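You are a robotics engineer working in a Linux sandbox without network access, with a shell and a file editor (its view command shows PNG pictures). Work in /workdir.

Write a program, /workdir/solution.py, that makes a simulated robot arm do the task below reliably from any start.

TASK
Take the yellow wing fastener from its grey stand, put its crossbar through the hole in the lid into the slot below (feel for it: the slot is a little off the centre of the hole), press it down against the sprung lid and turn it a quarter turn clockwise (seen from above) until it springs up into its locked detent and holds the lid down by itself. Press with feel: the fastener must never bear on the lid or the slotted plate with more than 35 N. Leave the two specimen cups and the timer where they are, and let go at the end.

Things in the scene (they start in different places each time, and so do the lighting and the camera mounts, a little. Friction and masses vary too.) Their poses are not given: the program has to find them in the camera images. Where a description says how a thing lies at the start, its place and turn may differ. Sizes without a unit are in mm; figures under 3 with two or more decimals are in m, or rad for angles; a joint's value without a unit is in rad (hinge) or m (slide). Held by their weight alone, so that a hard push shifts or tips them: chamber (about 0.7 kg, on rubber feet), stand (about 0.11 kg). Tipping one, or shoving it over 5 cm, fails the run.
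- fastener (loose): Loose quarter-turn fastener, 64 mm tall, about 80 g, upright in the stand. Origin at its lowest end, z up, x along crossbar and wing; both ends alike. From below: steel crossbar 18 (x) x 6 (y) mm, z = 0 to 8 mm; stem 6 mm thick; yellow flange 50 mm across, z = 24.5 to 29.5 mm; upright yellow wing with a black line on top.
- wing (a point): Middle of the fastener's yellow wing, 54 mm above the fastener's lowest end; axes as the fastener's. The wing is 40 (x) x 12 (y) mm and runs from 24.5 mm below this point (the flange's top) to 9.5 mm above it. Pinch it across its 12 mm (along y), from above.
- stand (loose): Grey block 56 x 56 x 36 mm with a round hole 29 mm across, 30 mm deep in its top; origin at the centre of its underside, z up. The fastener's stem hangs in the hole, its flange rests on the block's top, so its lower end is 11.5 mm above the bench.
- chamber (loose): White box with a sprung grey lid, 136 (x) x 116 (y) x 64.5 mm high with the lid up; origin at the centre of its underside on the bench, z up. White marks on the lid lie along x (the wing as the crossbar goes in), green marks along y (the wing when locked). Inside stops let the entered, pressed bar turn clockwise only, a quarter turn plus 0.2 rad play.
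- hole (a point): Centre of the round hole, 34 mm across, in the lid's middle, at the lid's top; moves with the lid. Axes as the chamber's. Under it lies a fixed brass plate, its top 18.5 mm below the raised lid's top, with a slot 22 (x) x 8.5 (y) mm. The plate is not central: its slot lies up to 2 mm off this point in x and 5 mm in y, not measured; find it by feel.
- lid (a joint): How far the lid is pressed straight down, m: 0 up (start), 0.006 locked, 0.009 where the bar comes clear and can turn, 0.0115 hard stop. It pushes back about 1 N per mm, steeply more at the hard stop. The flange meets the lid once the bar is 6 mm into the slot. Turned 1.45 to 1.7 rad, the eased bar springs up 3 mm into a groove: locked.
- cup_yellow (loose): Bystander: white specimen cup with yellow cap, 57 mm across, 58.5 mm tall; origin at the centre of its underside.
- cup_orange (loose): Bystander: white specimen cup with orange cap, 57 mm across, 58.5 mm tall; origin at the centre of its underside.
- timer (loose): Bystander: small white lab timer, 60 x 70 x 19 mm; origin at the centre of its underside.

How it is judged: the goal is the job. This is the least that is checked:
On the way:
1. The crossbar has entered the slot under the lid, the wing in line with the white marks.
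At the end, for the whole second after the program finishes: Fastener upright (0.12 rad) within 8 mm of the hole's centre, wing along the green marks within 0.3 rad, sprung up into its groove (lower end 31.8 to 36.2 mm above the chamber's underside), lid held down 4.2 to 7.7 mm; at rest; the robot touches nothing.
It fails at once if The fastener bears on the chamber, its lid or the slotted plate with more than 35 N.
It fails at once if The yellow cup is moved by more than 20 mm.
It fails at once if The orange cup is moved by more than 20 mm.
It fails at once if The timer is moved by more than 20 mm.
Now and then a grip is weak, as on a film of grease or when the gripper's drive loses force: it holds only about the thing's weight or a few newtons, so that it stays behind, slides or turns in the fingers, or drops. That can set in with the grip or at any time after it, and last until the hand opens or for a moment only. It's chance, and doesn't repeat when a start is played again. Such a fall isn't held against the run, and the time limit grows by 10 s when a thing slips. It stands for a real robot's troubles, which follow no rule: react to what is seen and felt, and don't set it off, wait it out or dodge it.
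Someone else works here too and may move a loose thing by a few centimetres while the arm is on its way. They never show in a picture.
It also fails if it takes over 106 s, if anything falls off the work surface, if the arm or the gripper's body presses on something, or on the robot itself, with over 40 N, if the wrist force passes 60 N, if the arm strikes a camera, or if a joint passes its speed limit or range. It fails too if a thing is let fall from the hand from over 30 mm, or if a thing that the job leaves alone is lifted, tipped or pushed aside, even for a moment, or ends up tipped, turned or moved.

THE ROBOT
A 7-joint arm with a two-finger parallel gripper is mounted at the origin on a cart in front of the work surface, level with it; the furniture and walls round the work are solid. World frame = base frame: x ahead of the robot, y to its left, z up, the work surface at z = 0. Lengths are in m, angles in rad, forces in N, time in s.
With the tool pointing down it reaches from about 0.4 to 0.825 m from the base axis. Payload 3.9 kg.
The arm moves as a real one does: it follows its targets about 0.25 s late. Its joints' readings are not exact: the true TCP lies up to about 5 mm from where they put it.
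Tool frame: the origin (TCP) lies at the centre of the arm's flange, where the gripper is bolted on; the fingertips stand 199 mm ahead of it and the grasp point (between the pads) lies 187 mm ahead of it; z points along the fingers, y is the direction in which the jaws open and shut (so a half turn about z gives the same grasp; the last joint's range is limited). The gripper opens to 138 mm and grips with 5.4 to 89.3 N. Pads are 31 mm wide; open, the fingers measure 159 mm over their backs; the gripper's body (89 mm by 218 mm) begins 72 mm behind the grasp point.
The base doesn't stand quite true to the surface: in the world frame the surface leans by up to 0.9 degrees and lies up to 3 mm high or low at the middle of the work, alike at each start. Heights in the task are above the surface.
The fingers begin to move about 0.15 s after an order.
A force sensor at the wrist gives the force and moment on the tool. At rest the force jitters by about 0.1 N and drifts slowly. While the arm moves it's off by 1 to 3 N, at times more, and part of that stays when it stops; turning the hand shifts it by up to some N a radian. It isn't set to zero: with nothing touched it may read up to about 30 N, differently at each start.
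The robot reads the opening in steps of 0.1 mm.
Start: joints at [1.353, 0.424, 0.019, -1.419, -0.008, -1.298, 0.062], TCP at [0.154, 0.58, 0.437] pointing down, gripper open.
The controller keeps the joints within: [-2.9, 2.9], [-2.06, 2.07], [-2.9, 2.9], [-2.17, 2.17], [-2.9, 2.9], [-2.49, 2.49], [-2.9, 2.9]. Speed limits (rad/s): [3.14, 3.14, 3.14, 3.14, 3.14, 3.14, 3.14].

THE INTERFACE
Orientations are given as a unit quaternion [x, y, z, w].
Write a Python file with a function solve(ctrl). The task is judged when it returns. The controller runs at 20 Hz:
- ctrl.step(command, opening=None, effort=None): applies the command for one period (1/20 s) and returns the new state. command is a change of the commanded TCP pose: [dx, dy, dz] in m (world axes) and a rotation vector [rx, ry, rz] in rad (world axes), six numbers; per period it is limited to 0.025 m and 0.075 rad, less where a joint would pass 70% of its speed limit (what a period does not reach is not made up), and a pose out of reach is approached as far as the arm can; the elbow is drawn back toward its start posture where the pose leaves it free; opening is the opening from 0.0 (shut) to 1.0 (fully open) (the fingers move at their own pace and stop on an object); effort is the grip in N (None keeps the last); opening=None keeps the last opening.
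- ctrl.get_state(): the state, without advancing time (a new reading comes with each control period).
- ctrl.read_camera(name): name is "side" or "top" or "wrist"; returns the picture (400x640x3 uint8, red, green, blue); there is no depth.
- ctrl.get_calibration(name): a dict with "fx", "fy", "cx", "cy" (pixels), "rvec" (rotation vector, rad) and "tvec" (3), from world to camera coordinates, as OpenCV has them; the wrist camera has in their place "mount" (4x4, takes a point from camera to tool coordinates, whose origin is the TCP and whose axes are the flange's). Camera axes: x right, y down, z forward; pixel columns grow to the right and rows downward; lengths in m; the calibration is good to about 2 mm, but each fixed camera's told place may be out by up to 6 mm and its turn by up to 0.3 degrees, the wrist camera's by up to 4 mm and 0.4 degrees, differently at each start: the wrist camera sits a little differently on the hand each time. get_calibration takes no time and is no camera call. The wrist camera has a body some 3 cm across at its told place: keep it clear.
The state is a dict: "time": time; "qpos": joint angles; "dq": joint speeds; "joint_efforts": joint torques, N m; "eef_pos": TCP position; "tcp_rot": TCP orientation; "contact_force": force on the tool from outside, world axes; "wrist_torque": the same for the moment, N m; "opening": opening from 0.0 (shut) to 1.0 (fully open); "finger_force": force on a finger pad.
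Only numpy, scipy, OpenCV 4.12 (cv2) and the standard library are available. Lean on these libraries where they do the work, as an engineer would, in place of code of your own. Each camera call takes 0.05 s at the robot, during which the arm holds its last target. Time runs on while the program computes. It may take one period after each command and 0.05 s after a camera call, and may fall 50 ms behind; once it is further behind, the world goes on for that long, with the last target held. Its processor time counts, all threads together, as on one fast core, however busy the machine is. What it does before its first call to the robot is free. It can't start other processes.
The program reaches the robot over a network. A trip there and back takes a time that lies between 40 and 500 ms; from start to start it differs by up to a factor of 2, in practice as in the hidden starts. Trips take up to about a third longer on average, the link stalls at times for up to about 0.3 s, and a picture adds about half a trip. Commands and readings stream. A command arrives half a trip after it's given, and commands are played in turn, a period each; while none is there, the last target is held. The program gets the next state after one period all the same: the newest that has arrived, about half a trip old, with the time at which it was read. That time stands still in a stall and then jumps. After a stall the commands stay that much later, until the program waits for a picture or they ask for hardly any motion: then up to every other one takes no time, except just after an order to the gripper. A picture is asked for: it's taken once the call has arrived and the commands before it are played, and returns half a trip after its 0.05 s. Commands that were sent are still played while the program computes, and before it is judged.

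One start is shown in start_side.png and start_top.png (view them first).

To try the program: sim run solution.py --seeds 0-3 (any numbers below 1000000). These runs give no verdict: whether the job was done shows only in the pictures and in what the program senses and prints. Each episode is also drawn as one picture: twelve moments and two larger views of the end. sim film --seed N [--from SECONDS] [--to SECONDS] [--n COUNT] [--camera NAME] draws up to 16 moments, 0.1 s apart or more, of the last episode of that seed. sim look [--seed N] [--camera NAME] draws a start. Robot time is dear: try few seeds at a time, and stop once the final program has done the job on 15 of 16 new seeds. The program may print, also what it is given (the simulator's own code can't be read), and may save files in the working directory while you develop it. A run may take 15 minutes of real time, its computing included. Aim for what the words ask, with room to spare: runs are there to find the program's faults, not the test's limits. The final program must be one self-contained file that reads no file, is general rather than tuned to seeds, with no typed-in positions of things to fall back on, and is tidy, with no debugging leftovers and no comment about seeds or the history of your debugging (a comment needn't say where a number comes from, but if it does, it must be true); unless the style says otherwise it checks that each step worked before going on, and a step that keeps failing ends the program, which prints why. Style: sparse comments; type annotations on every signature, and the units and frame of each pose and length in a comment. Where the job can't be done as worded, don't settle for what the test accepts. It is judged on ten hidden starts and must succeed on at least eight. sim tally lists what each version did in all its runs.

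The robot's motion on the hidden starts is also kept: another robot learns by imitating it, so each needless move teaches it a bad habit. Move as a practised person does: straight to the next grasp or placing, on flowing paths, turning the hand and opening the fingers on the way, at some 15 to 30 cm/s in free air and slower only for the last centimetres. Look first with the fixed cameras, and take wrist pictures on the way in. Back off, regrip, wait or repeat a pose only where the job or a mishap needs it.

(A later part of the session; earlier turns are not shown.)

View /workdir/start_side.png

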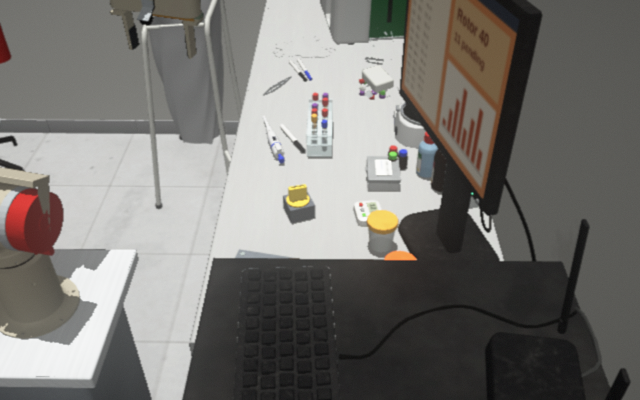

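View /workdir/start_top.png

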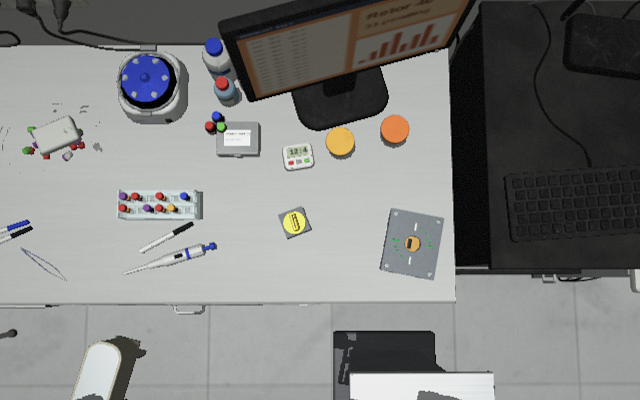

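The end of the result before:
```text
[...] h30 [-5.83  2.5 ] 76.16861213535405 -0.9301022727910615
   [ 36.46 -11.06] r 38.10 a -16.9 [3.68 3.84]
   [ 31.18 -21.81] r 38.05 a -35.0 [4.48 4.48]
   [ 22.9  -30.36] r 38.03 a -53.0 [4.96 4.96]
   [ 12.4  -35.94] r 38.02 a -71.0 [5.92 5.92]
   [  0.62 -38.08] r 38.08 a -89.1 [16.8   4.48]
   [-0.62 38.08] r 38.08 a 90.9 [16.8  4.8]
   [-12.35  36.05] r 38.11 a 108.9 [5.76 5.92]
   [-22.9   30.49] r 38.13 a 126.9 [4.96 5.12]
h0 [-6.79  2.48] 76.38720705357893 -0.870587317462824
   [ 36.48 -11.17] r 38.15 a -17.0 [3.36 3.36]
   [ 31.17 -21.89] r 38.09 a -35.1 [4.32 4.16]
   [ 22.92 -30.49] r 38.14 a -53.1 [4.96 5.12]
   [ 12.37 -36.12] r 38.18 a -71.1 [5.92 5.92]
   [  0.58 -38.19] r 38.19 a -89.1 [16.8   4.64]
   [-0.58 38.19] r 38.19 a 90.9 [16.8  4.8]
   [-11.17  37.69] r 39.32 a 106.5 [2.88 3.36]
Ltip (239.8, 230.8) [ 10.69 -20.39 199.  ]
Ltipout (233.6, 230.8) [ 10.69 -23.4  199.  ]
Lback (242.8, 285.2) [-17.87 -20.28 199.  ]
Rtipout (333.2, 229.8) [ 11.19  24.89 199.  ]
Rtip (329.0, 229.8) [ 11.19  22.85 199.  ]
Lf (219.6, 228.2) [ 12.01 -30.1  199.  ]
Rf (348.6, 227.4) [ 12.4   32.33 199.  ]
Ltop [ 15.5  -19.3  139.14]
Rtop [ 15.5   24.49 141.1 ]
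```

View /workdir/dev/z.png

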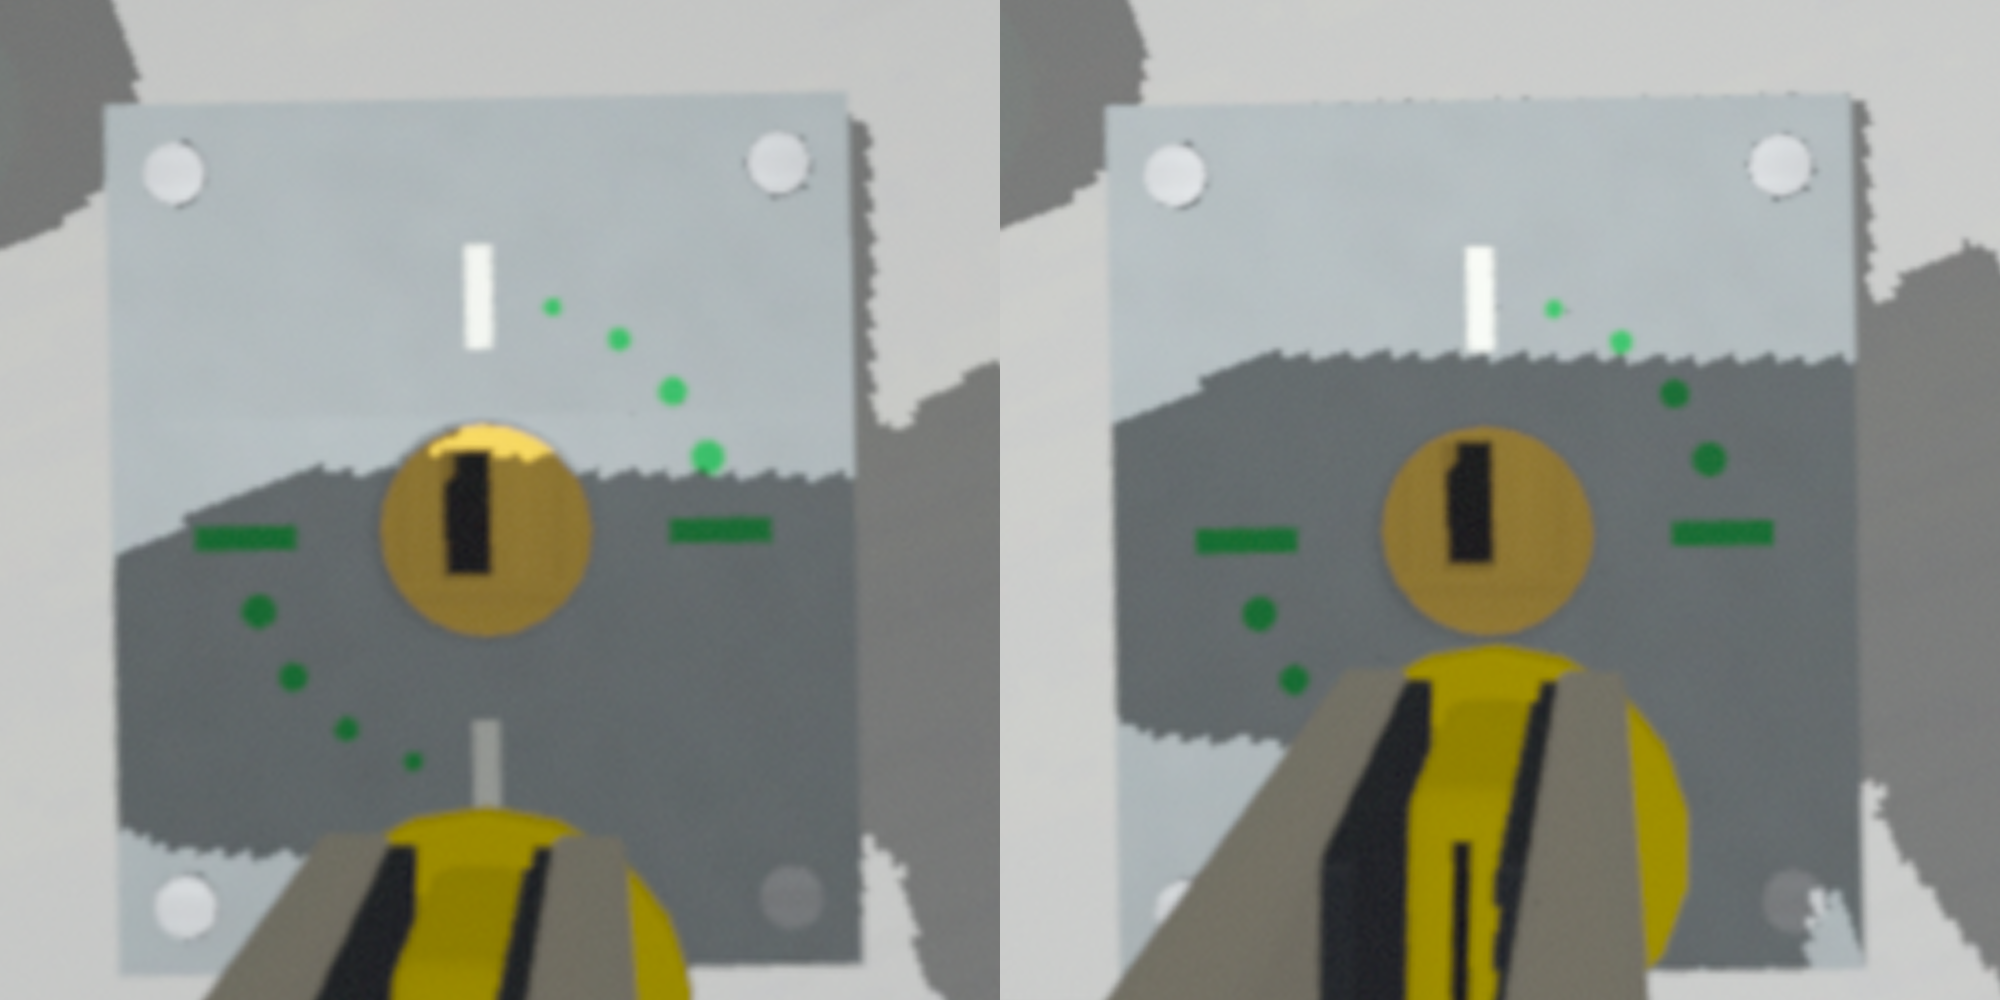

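```bash
cd /workdir; cat > dev/vis.py <<'E'
from dataclasses import dataclass
from typing import Any, Callable

import cv2
import numpy as np
from scipy.optimize import least_squares
from scipy.spatial.transform import Rotation

Array = np.ndarray
cv2.setNumThreads(1)

LID_TOP = 0.0645
MARK_RADIUS = 0.038
MARK_ANGLES = np.radians([-18, -36, -54, -72, -90, 162, 144, 126, 108, 90])
MARKS = MARK_RADIUS * np.c_[np.cos(MARK_ANGLES), np.sin(MARK_ANGLES)]
MARK_AREAS = np.tile([7e-6, 11e-6, 17e-6, 23e-6, 64e-6], 2)


def pose(p=(0, 0, 0), rotvec=(0, 0, 0)):
    t = np.eye(4)
    t[:3, :3] = cv2.Rodrigues(np.array(rotvec, float))[0]
    t[:3, 3] = p
    return t


def apply(t, pts):
    return pts @ t[:3, :3].T + t[:3, 3]


class View:
    def __init__(self, image, calib, cam):
        self.rgb = image.astype(np.float32)
        self.k = np.array([[calib["fx"], 0, calib["cx"]], [0, calib["fy"], calib["cy"]], [0, 0, 1]])
        self.cam = cam

    def project(self, pts):
        q = (pts - self.cam[:3, 3]) @ self.cam[:3, :3] @ self.k.T
        return q[..., :2] / q[..., 2:]

    def on_plane(self, px, z):
        rays = np.c_[px, np.ones(len(px))] @ np.linalg.inv(self.k).T @ self.cam[:3, :3].T
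        return self.cam[:3, 3] + rays * ((z - self.cam[2, 3]) / rays[:, 2:])


def green_marks(view):
    r, g, b = cv2.split(view.rgb)
    green = g - (r + b) / 2
    n, labels, stats, _ = cv2.connectedComponentsWithStats(((green > 0.1 * g + 4) & (g > r + 8) & (g > b + 4)).astype(np.uint8))
    px=[];ar=[]
    for i in range(1,n):
        x,y,w,h,a=stats[i]
        if a>900: continue
        sl=np.s_[max(y-1,0):y+h+1,max(x-1,0):x+w+1]
        wgt=np.clip(green[sl]-3,0,None); m=cv2.moments(wgt)
        px.append((sl[1].start+m['m10']/m['m00'],sl[0].start+m['m01']/m['m00']));ar.append(m['m00']/wgt.max())
    return np.array(px),np.array(ar)


def find_lid(view):
    px,ar=green_marks(view)
    p=view.on_plane(px,LID_TOP)[:,:2]@[1,1j]
    m=MARKS@[1,1j]
    best=(0,None)
    for i in range(len(p)):
        for j in range(i):
            for a,b in zip(*np.nonzero(abs(abs(m[:,None]-m)-abs(p[i]-p[j]))<.004)):
                if abs(p[i]-p[j])<.03: continue
                s=(p[i]-p[j])/(m[a]-m[b]);c=p[i]-s*m[a]
                d=abs((c+s*m)[:,None]-p);k=d.argmin(1);ok=d.min(1)<.003
                sc=(np.sqrt(MARK_AREAS*ar[k])*ok).sum()
                if sc>best[0]: best=(sc,c,np.angle(s),k,ok,px)
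    return best
E
cat > dev/p2.py <<'E'
import numpy as np, cv2, pickle, time,sys
sys.path.insert(0,'/workdir/dev')
from vis import *
from scipy.spatial.transform import Rotation as R
def down(y): return R.from_euler('z',y)*R.from_euler('x',np.pi)
def solve(ctrl):
    log=[];pics=[]
    s=ctrl.get_state(); st=dict(p=s['eef_pos'].copy(),r=R.from_quat(s['tcp_rot'])); print(s['qpos'],s['eef_pos'])
    cal={n:ctrl.get_calibration(n) for n in('top','side','wrist')}; print(cal['wrist'])
    def step(p,r,o=None,e=None):
        s=ctrl.step(np.r_[p-st['p'],(r*st['r'].inv()).as_rotvec()],o,e); st['p']=p.copy(); st['r']=r
        log.append((dict(s),p.copy(),r.as_quat())); return s
    def move(p,y,T,o=None,e=None,hold=0):
        p=np.array(p,float)+[0,0,.187];p0=st['p'].copy();r0=st['r'];rv=(down(y)*r0.inv()).as_rotvec();n=int(T*20)
        for i in range(1,n+1):
            t=i/n;t=t*t*(3-2*t); step(p0+(p-p0)*t,R.from_rotvec(rv*t)*r0,o,e)
        for i in range(hold): step(st['p'],st['r'])
    def pic(tag,n='wrist'):
        t0=ctrl.get_state()['time'];im=ctrl.read_camera(n);s=ctrl.get_state();pics.append((tag,n,im,dict(s),t0,len(log)));print(tag,t0,s['time'],s['eef_pos']-st['p'],s['opening'])
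    pic('top','top');pic('start')
    c=cal['top'];b=find_lid(View(pics[0][2],c,np.linalg.inv(pose(c['tvec'],c['rvec']))))
    h=np.array([b[1].real,b[1].imag,0]);y=(b[2]+np.pi/2)%np.pi-np.pi/2;print(h,y)
    def at(dx,dy,z,yaw,T=.8,o=None,hold=12,tag='cal'):
        move(h+R.from_euler('z',yaw).apply([dx,dy,z]),yaw,T,o,hold=hold);pic(tag)
    at(-.04,0,.2,y,4,.3)
    at(-.04,0,.1,y,o=.6);at(-.01,0,.1,y,o=.6);at(-.04,.05,.1,y,o=.1);at(-.06,0,.13,y,o=.3)
    at(-.04,0,.13,y+.8,1.2);at(-.04,0,.13,y+1.5,1.2);at(-.04,0,.15,y-.7,2.5);at(-.04,0,.13,y-1.5,1.2)
    at(-.04,0,.13,y,2)
    for k in range(2):
        at(-.04,.07,.13,y,.5,hold=0,tag='mov');at(-.04,0,.13,y,.5,hold=0,tag='mov')
    at(-.04,0,.13,y,.5)
    pickle.dump((cal,log,pics),open('/workdir/dev/p2.pkl','wb'))
E
python3 - <<'E'
import sys,pickle;sys.path.insert(0,'dev')
from vis import *
cal,log,pics=pickle.load(open('dev/p1.pkl','rb'));c=cal['top']
print(find_lid(View(pics[0][2],c,np.linalg.inv(pose(c['tvec'],c['rvec']))))[:5])
print(find_lid(View(cv2.imread('pics/look_1.png')[...,::-1],c,np.linalg.inv(pose(c['tvec'],c['rvec']))))[:5])
E
```

```text
(np.float64(0.12011782291084422), np.complex128(0.5504464585752256+0.057607721189829125j), np.float64(-0.33665184425847106), array([ 8,  9, 11, 13, 15, 18, 16, 14, 12, 10]), array([ True,  True,  True,  True,  True,  True,  True,  True,  True,
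        True]))
(np.float64(0.11905725951384036), np.complex128(0.5149389681560342+0.06392030578125442j), np.float64(-2.8072999659583693), array([19, 18, 17, 16, 15, 10, 11, 12, 13, 14]), array([ True,  True,  True,  True,  True,  True,  True,  True,  True,
        True]))
```

```bash
cd /workdir; sed -i 's/at(-.04,0,.13,y+.8,1.2).*/at(-.04,0,.18,y);at(-.03,0,.18,y+.8,1.2);at(-.03,0,.18,y+1.5,1.2);at(-.03,0,.18,y-.7,2.5);at(-.03,0,.18,y-1.5,1.2);at(-.03,0,.18,y,2)/; s/at(-.04,0,.13,y,2)$/at(-.04,0,.13,y)/' dev/p2.py; sim run dev/p2.py --seeds 1
cat > dev/a.py <<'E'
import pickle,cv2,numpy as np
cal,log,pics=pickle.load(open('dev/p2.pkl','rb'))
ims=[cv2.resize(p[2][...,::-1],None,fx=.7,fy=.7) for p in pics[1:]]
cv2.imwrite('dev/z.png',np.vstack([np.hstack(ims[i:i+4]) for i in range(0,16,4)]))
E
python3 dev/a.py
```

View /workdir/dev/z.png

```text
seed 1: ran (33.27 s)
  peaks (forces smoothed over 0.04 s; joint_speed as a share of its limit): {'wrist_N': 4.07, 'joint_speed': 0.43}
  printed:
    [ 1.35754554  0.43364483  0.02642382 -1.4204943  -0.00294594 -1.29691048
      0.05922979] [0.14787703 0.58363369 0.43076125]
    {'fx': 387.8000286647022, 'fy': 387.8000286647022, 'cx': 321.80241485545594, 'cy': 200.5941155420228, 'mount': array([[-2.29687035e-04, -9.73355439e-01, -2.29301410e-01,
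             6.80431028e-02],
           [ 9.99999963e-01, -1.90462375e-04, -1.93193045e-04,
             1.94057456e-02],
           [ 1.44372209e-04, -2.29301446e-01,  9.73355447e-01,
             1.93661373e-02],
           [ 0.00000000e+00,  0.00000000e+00,  0.00000000e+00,
             1.00000000e+00]])}
    top 0.0 0.1667 [0.00056578 0.00017424 0.00029946] 1.0000436109899693
    start 0.1667 0.3917 [0.00029753 0.00025015 0.00020724] 1.0000436109899693
    [0.47814024 0.04838045 0.        ] 0.31264474901754324
    cal 4.9917 5.2417 [ 0.00807939 -0.00313885  0.00646411] 0.29991277802006105
    cal 6.6333 6.8833 [ 0.00626619 -0.00365947  0.00663758] 0.5998255560401221
    cal 8.2667 8.525 [ 0.00657818 -0.00369365  0.00592759] 0.5998255560401221
    cal 9.925 10.1833 [ 0.00664111 -0.00554859  0.00642342] 0.1003052769297863
    cal 11.5833 11.825 [ 0.0061724  -0.00398704  0.00641879] 0.29991277802006105
    cal 13.2083 13.4667 [ 0.00634134 -0.00376011  0.00649089] 0.29991277802006105
    cal 15.275 15.5167 [ 0.00632036 -0.00366318  0.00652371] 0.29991277802006105
    cal 17.3167 17.5917 [ 0.00644768 -0.00378884  0.00650215] 0.29991277802006105
    cal 20.6917 20.9417 [ 0.00642416 -0.00373881  0.00645907] 0.29991277802006105
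    cal 22.7417 22.9833 [ 0.00633035 -0.0036186   0.00587901] 0.29991277802006105
    cal 25.5833 25.8333 [ 0.00643999 -0.003774    0.00674678] 0.29991277802006105
    cal 27.2167 27.5667 [ 0.00616953 -0.00377153  0.00643321] 0.29991277802006105
    mov 28.0667 28.3167 [ 0.01103876 -0.01704315  0.00405004] 0.29991277802006105
    mov 28.8167 29.0833 [-0.00102604  0.00750133  0.00665286] 0.29991277802006105
    mov 29.5833 29.8167 [ 0.01436985 -0.0150322   0.00596445] 0.29991277802006105
    mov 30.3083 30.5667 [-0.00096739  0.00655851  0.0067568 ] 0.29991277802006105
    cal 31.6667 31.9083 [ 0.00629351 -0.00379057  0.00656044] 0.29991277802006105
seed 1 drawn, picture: /workdir/pics/film_3_1.png
1 run
```

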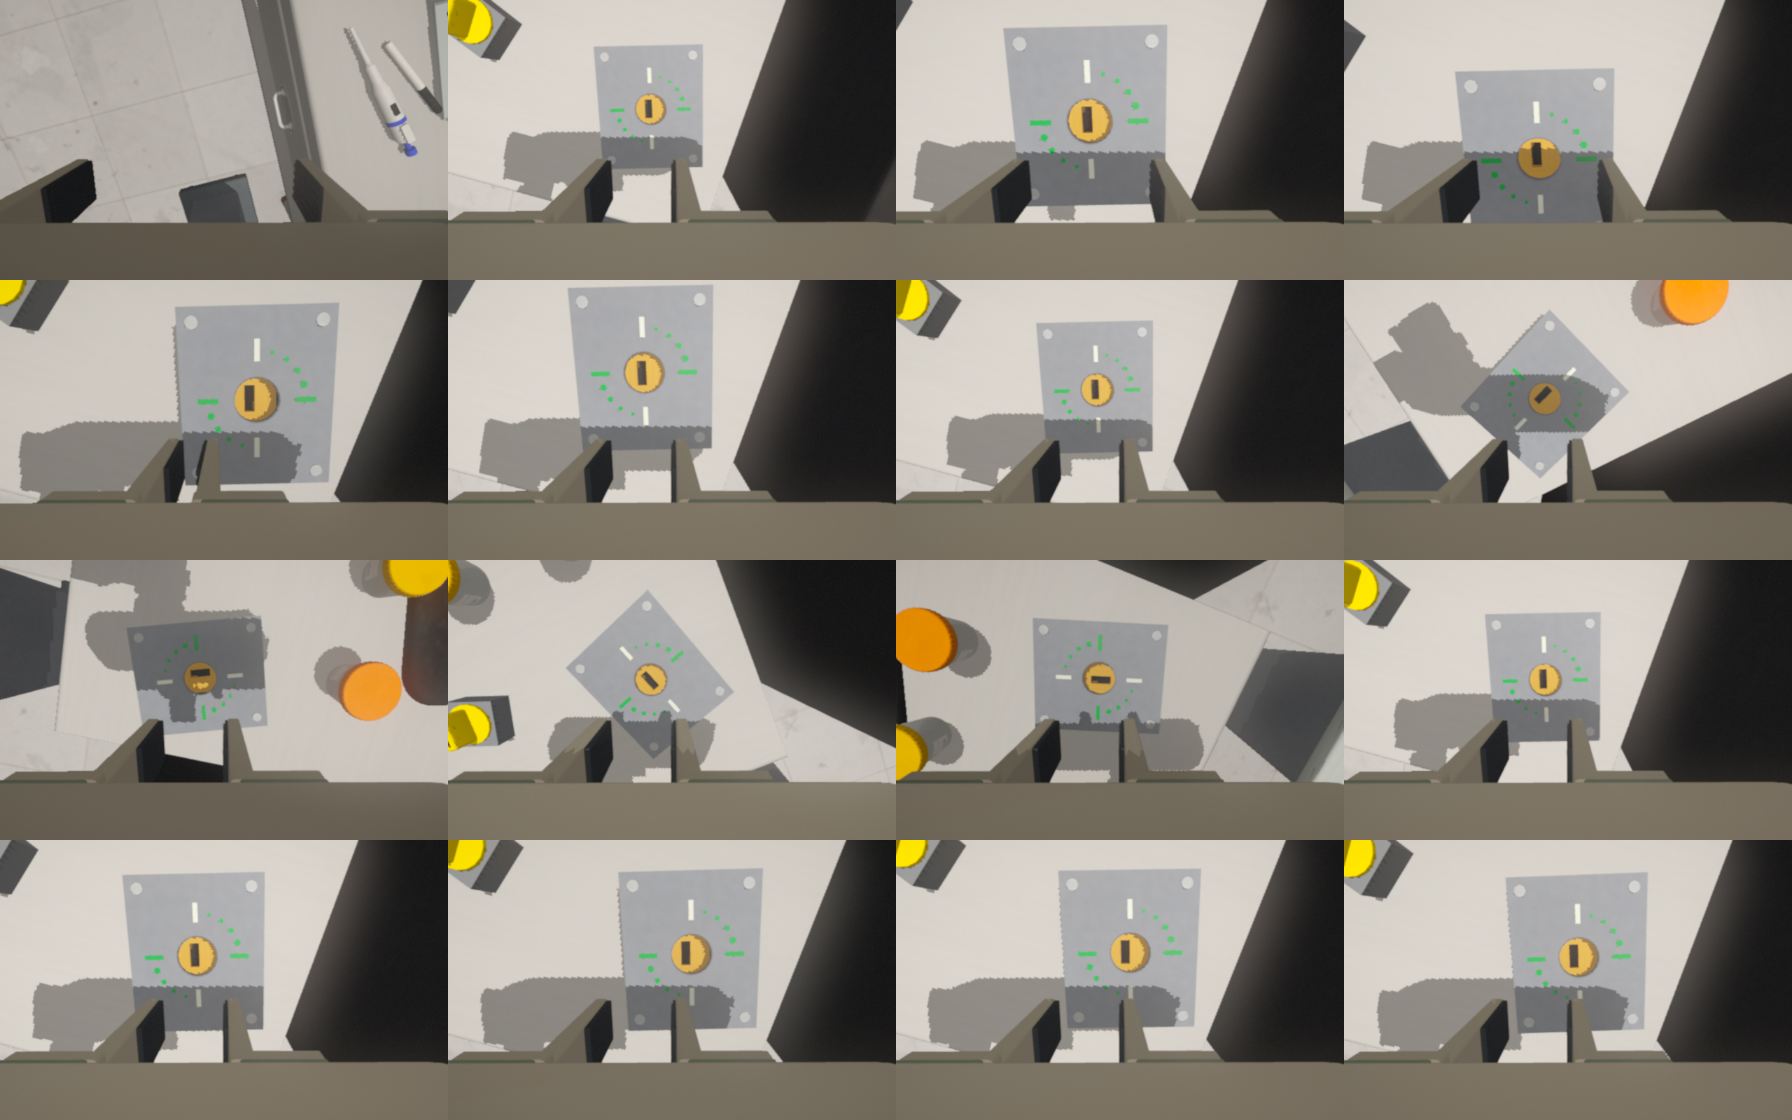

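```bash
cd /workdir; cat > dev/ba.py <<'E'
import pickle,cv2,numpy as np
from vis import *
np.set_printoptions(precision=2,suppress=True,linewidth=160)
cal,log,pics=pickle.load(open('dev/p2.pkl','rb'));c=cal['wrist']
def T(s): return pose(s['eef_pos'],Rotation.from_quat(s['tcp_rot']).as_rotvec())
obs=[]
for p in pics[2:]:
    v=View(p[2],c,T(p[3])@c['mount']);sc,ce,y,k,ok,px=find_lid(v)
    m=MARKS[ok]*(1 if np.cos(y)>0 else -1);obs.append((p,v,np.c_[m,np.zeros(len(m))],px[k[ok]]))
def res(x,O):
    r=[]
    for p,v,m,px in O:
        v.cam=T(p[3])@c['mount']@pose(x[:3],x[3:6]);q=v.project(apply(pose(x[6:9],x[9:12]),m*x[12]))
        n=(q-v.k[:2,2])/388;q=v.k[:2,2]+388*n*(1+x[13]+x[14]*(n**2).sum(1,keepdims=True));r.append((q-px))
    return r
O=[o for o in obs if o[0][0]=='cal']
for w in(1e4,30):
  s=least_squares(lambda x:np.r_[np.concatenate(res(x,O)).ravel(),x[:3]*100,x[3:6]*60,x[13:]*w],[0]*6+[.478,.048,.0645,0,0,.31,1,0,0],loss='soft_l1',f_scale=.3)
  print(s.x*1e3)
  for o,r in zip(obs,res(s.x,obs)): print(o[0][0],len(r),np.median(r,0),r.std(0),o[0][3]['dq'][:2])
  if w>100: x=s.x
# timing
t=np.array([l[0]['time'] for l in log])
for o in obs:
  if o[0][0]=='mov':
    p=o[0];i=p[5];print(p[3]['time'],t[i-1:i+2]);print([(1e3*l['eef_pos'][1]).round(1) for l in [log[i-1][0],p[3],log[i][0],log[i+1][0]]])
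M=c['mount']@pose(x[:3],x[3:6]);np.save('dev/mount1.npy',M);print((M-c['mount'])[:3,3]*1e3)
g=lambda im:(255*(im[...,::-1]/255.)**0.6).astype('u1')
cv2.imwrite('dev/z.png',np.vstack([cv2.resize(g(pics[i][2][215:330,50:500]),None,fx=4,fy=4,interpolation=cv2.INTER_CUBIC) for i in(1,3,2)]))
E
python3 dev/ba.py
```

View /workdir/dev/z.png

```text
[  1.64  -0.08  -1.23   5.11   5.14  -0.75 482.95  44.33  72.95  -9.93   1.06 322.67 972.31   0.    -0.  ]
cal 10 [-0.19  1.23] [0.17 0.19] [-0.06 -0.03]
cal 10 [0.39 0.  ] [0.08 0.11] [-0.01 -0.  ]
cal 10 [-0.2   0.51] [0.12 0.05] [-0.02  0.  ]
cal 10 [-0.19 -0.01] [0.04 0.05] [0.03 0.  ]
cal 10 [-0.27 -0.05] [0.06 0.06] [-0. -0.]
cal 10 [0.12 0.35] [0.05 0.07] [-0.02 -0.01]
cal 10 [-0.04  0.41] [0.45 0.22] [0. 0.]
cal 10 [ 0.23 -0.95] [0.04 0.05] [0.02 0.  ]
cal 10 [-0.15 -0.3 ] [0.22 0.25] [-0.04 -0.02]
cal 10 [-0.06 -0.09] [0.06 0.04] [-0.05  0.  ]
cal 10 [ 0.07 -0.29] [0.04 0.07] [0.02 0.  ]
cal 10 [ 0.02 -0.28] [0.05 0.04] [0.01 0.  ]
mov 10 [27.46  0.31] [0.74 0.25] [ 0.28 -0.03]
mov 10 [-32.75  -0.96] [1.05 0.49] [-0.33  0.05]
mov 10 [40.76  4.43] [1.58 0.97] [ 0.41 -0.04]
mov 10 [-33.14  -1.  ] [1.14 0.56] [-0.18  0.07]
cal 10 [ 0.31 -0.03] [0.05 0.03] [0.01 0.01]
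[  1.8   -0.27  -1.28   5.84   4.3   -0.64 482.95  44.32  71.37 -10.83   0.41 322.64 971.06   8.29  -1.68]
cal 10 [-0.18  1.21] [0.13 0.15] [-0.06 -0.03]
cal 10 [ 0.39 -0.01] [0.03 0.08] [-0.01 -0.  ]
cal 10 [-0.21  0.56] [0.09 0.03] [-0.02  0.  ]
cal 10 [-0.16 -0.02] [0.08 0.07] [0.03 0.  ]
cal 10 [-0.28 -0.09] [0.09 0.08] [-0. -0.]
cal 10 [0.11 0.35] [0.04 0.05] [-0.02 -0.01]
cal 10 [-0.05  0.44] [0.44 0.23] [0. 0.]
cal 10 [ 0.25 -0.94] [0.04 0.09] [0.02 0.  ]
cal 10 [-0.17 -0.3 ] [0.24 0.23] [-0.04 -0.02]
cal 10 [-0.04 -0.12] [0.09 0.07] [-0.05  0.  ]
cal 10 [ 0.07 -0.28] [0.05 0.09] [0.02 0.  ]
cal 10 [ 0.01 -0.28] [0.05 0.03] [0.01 0.  ]
mov 10 [27.59  0.29] [0.73 0.25] [ 0.28 -0.03]
mov 10 [-32.72  -0.95] [1.06 0.49] [-0.33  0.05]
mov 10 [40.9   4.43] [1.57 0.97] [ 0.41 -0.04]
mov 10 [-33.12  -1.  ] [1.15 0.56] [-0.18  0.07]
cal 10 [ 0.3  -0.03] [0.04 0.02] [0.01 0.01]
28.3167 [28.07 28.35 28.42]
[np.float64(49.7), np.float64(85.6), np.float64(89.9), np.float64(96.8)]
29.0833 [28.82 29.13 29.18]
[np.float64(86.1), np.float64(43.6), np.float64(36.1), np.float64(30.8)]
29.8167 [29.58 29.87 29.92]
[np.float64(46.4), np.float64(87.7), np.float64(94.7), np.float64(95.5)]
30.5667 [30.31 30.62 30.67]
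[np.float64(84.2), np.float64(42.6), np.float64(35.7), np.float64(31.1)]
[ 0.36  1.64 -1.18]
```

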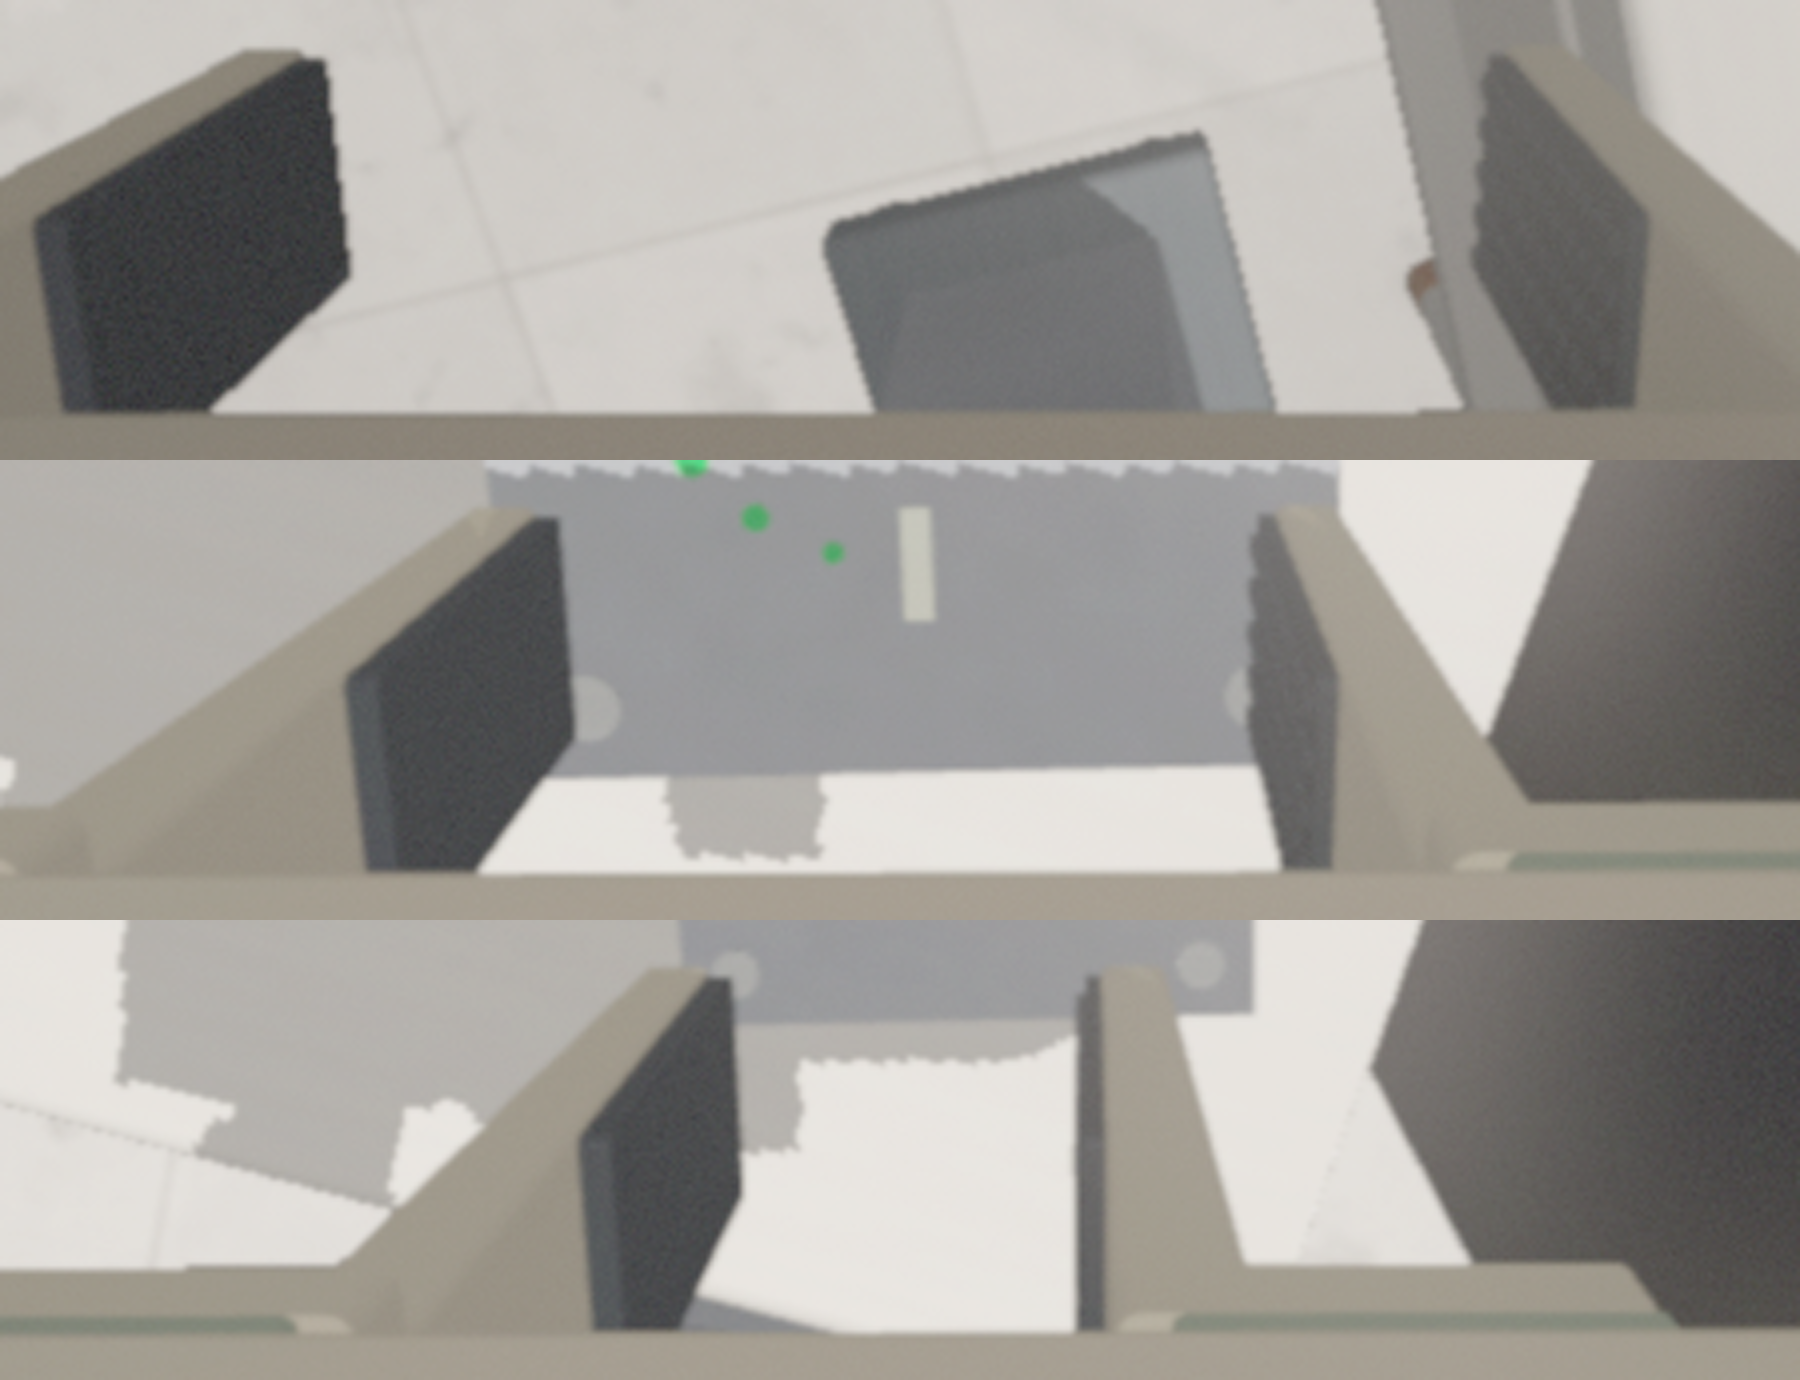

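```bash
cd /workdir; cat > dev/fg.py <<'E'
import pickle,cv2,numpy as np
from vis import *
np.set_printoptions(precision=2,suppress=True,linewidth=160)
def edges(img,px,n,reach):
    s=np.arange(-reach-1,reach+1.01,.5);g=(px[:,None]+n[:,None]*s[:,None]).astype('f4')
    pr=cv2.remap(img,g[...,0],g[...,1],cv2.INTER_CUBIC,borderMode=cv2.BORDER_REPLICATE);d=pr[:,2:]-pr[:,:-2]
    k=d[:,1:-1].argmax(1)+1;i=np.arange(len(k));a,b,c=d[i,k-1],d[i,k],d[i,k+1]
    return s[k+1]+.25*np.clip((a-c)/np.minimum(a-2*b+c,-1e-6),-2,2),b
def model(g,G):
    w,t,z0,y0,w0=G;z1=.199;h=g/2+y0;S=[]
    for s in(-1,1):
        S+=[((w,s*(h+t),z1),(w0,s*(h+t),z0),(0,s,0)),((w0,s*(h+t),z0),(0.005,s*(h+t),z0),(0,s,0))]
    S+=[((w,-h,z1),(-w,-h,z1),(0,1,0)),((-w,-h,z1),(-w+(w-w0)*.4,-h,z1+(z0-z1)*.4),(0,1,0)),((w,-h+.0002,z1),(w,-h-t+.0002,z1),(1,0,0))]
    u=np.linspace(.12,.88,10)[:,None]
    P=np.vstack([np.array(a)+u*(np.array(b)-a) for a,b,_ in S]);T=np.vstack([np.tile(np.array(b)-a,(10,1)) for a,b,_ in S]);N=np.vstack([np.tile(n,(10,1)) for _,_,n in S])
    P[-10:]=P[-10:].mean(0)+(P[-10:]-P[-10:].mean(0))*.3
    return P,T,N
D=[]
for j,f in enumerate(('p1','p2')):
    cal,log,pics=pickle.load(open('dev/%s.pkl'%f,'rb'));c=cal['wrist']
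    for p in ([pics[i] for i in(1,2,3)] if j==0 else [pics[i] for i in (1,2,3,5,6,11)]): D.append((j,View(p[2],c,None),p[3]['opening']*.138))
x=np.r_[.0035,-.001,0,0,0,0, .00164,0,-.001,.005,.005,0, .0143,.003,.145,0,.0143];x[:3]=[-.001,-.0035,0]
def proj(x,j,v,g):
    v.cam=c['mount']@pose(x[6*j:6*j+3],x[6*j+3:6*j+6]);P,T,N=model(g,x[12:]);q=v.project(P);t=v.project(P+T*1e-3)-q;n=t[:,::-1]*[1,-1];n/=np.linalg.norm(n,axis=1)[:,None]
    n*=np.sign(((v.project(P+N*1e-4)-q)*n).sum(1))[:,None];return q,n
for reach in(10,8,5,3,2,2):
    M=[]
    for j,v,g in D:
        q,n=proj(x,j,v,g);o,b=edges(np.log(v.rgb[...,0]+20),q,n,reach);M.append((q+n*o[:,None],n))
    f=lambda x:[((proj(x,*d)[0]-m[0])*m[1]).sum(1) for d,m in zip(D,M)]
    s=least_squares(lambda x:np.r_[np.concatenate(f(x)),x[[0,1,2,6,7,8]]*100,x[[3,4,5,9,10,11]]*100],x,loss='cauchy',f_scale=reach/6,x_scale=1e-3);x=s.x;print(x*1e3)
for r in f(x): print(np.median(r.reshape(-1,10),1))
for j in(0,1): print(((c['mount']@pose(x[6*j:6*j+3],x[6*j+3:6*j+6]))-c['mount'])[:3,3]*1e3)
A=np.load('dev/mount1.npy')@np.linalg.inv(c['mount']@pose(x[6:9],x[9:12]))
for z in(.2,.25,.3,.35):print(apply(A,np.array([0,0,z]))*1e3)
out=[]
for d in D[:2]+D[5:7]:
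    im=cv2.resize(d[1].rgb[215:330,50:500,::-1],None,fx=4,fy=4).astype('u1')
    for q in proj(x,*d)[0]: cv2.circle(im,tuple(((q-[50,215]+.5)*4).astype(int)),2,(0,0,255),-1)
    out.append(im)
cv2.imwrite('dev/z.png',np.vstack(out))
E
python3 dev/fg.py
```

View /workdir/dev/z.png

```text
[ -1.96  -2.33   3.01   1.33   5.07   5.17   2.73  -2.12   2.92  -2.25  -0.32   4.16  13.73   2.52 150.57   0.06  14.27]
[ -1.94  -1.96   2.9    3.7    4.85   4.22   2.68  -1.68   2.77   0.53  -0.17   3.46  13.82   2.52 150.52   0.07  14.2 ]
[ -1.94  -1.89   2.88   4.17   4.88   4.15   2.64  -1.67   2.73   0.66   0.08   3.34  13.82   2.53 150.53   0.07  14.2 ]
[ -1.97  -1.76   2.82   4.93   5.07   4.13   2.64  -1.65   2.7    0.73   0.14   3.61  13.82   2.53 150.51   0.07  14.18]
[ -2.    -1.7    2.82   5.37   5.21   3.94   2.6   -1.62   2.7    0.84   0.44   3.69  13.81   2.55 150.52   0.06  14.17]
[ -1.98  -1.71   2.84   5.24   5.09   4.     2.62  -1.61   2.7    0.85   0.29   3.73  13.81   2.54 150.54   0.06  14.16]
[-0.11  0.06 -0.14 -0.12 -0.26 -0.12 -0.03]
[-0.07  0.11  0.05 -0.01  0.19  0.07  0.14]
[-0.03  0.04  0.12 -0.02  0.22  0.02  0.06]
[-0.2   0.03 -0.03  0.03  0.   -0.09  0.09]
[-0.    0.04 -0.   -0.02 -0.    0.27  0.13]
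[ 0.1  -0.06 -0.05 -0.01 -0.3  -0.39 -0.29]
[ 0.02  0.07 -0.04  2.03 -0.19  0.33 -0.09]
[-0.09 -0.02  0.03 -0.01 -0.03 -0.09  0.06]
[-0.16 -0.05  0.11  0.01 -0.05 -0.03  0.26]
[ 1.02 -1.98  3.15]
[0.95 2.62 3.  ]
[  0.05   0.05 196.19]
[  0.26   0.24 246.19]
[  0.47   0.42 296.19]
[  0.69   0.6  346.19]
```

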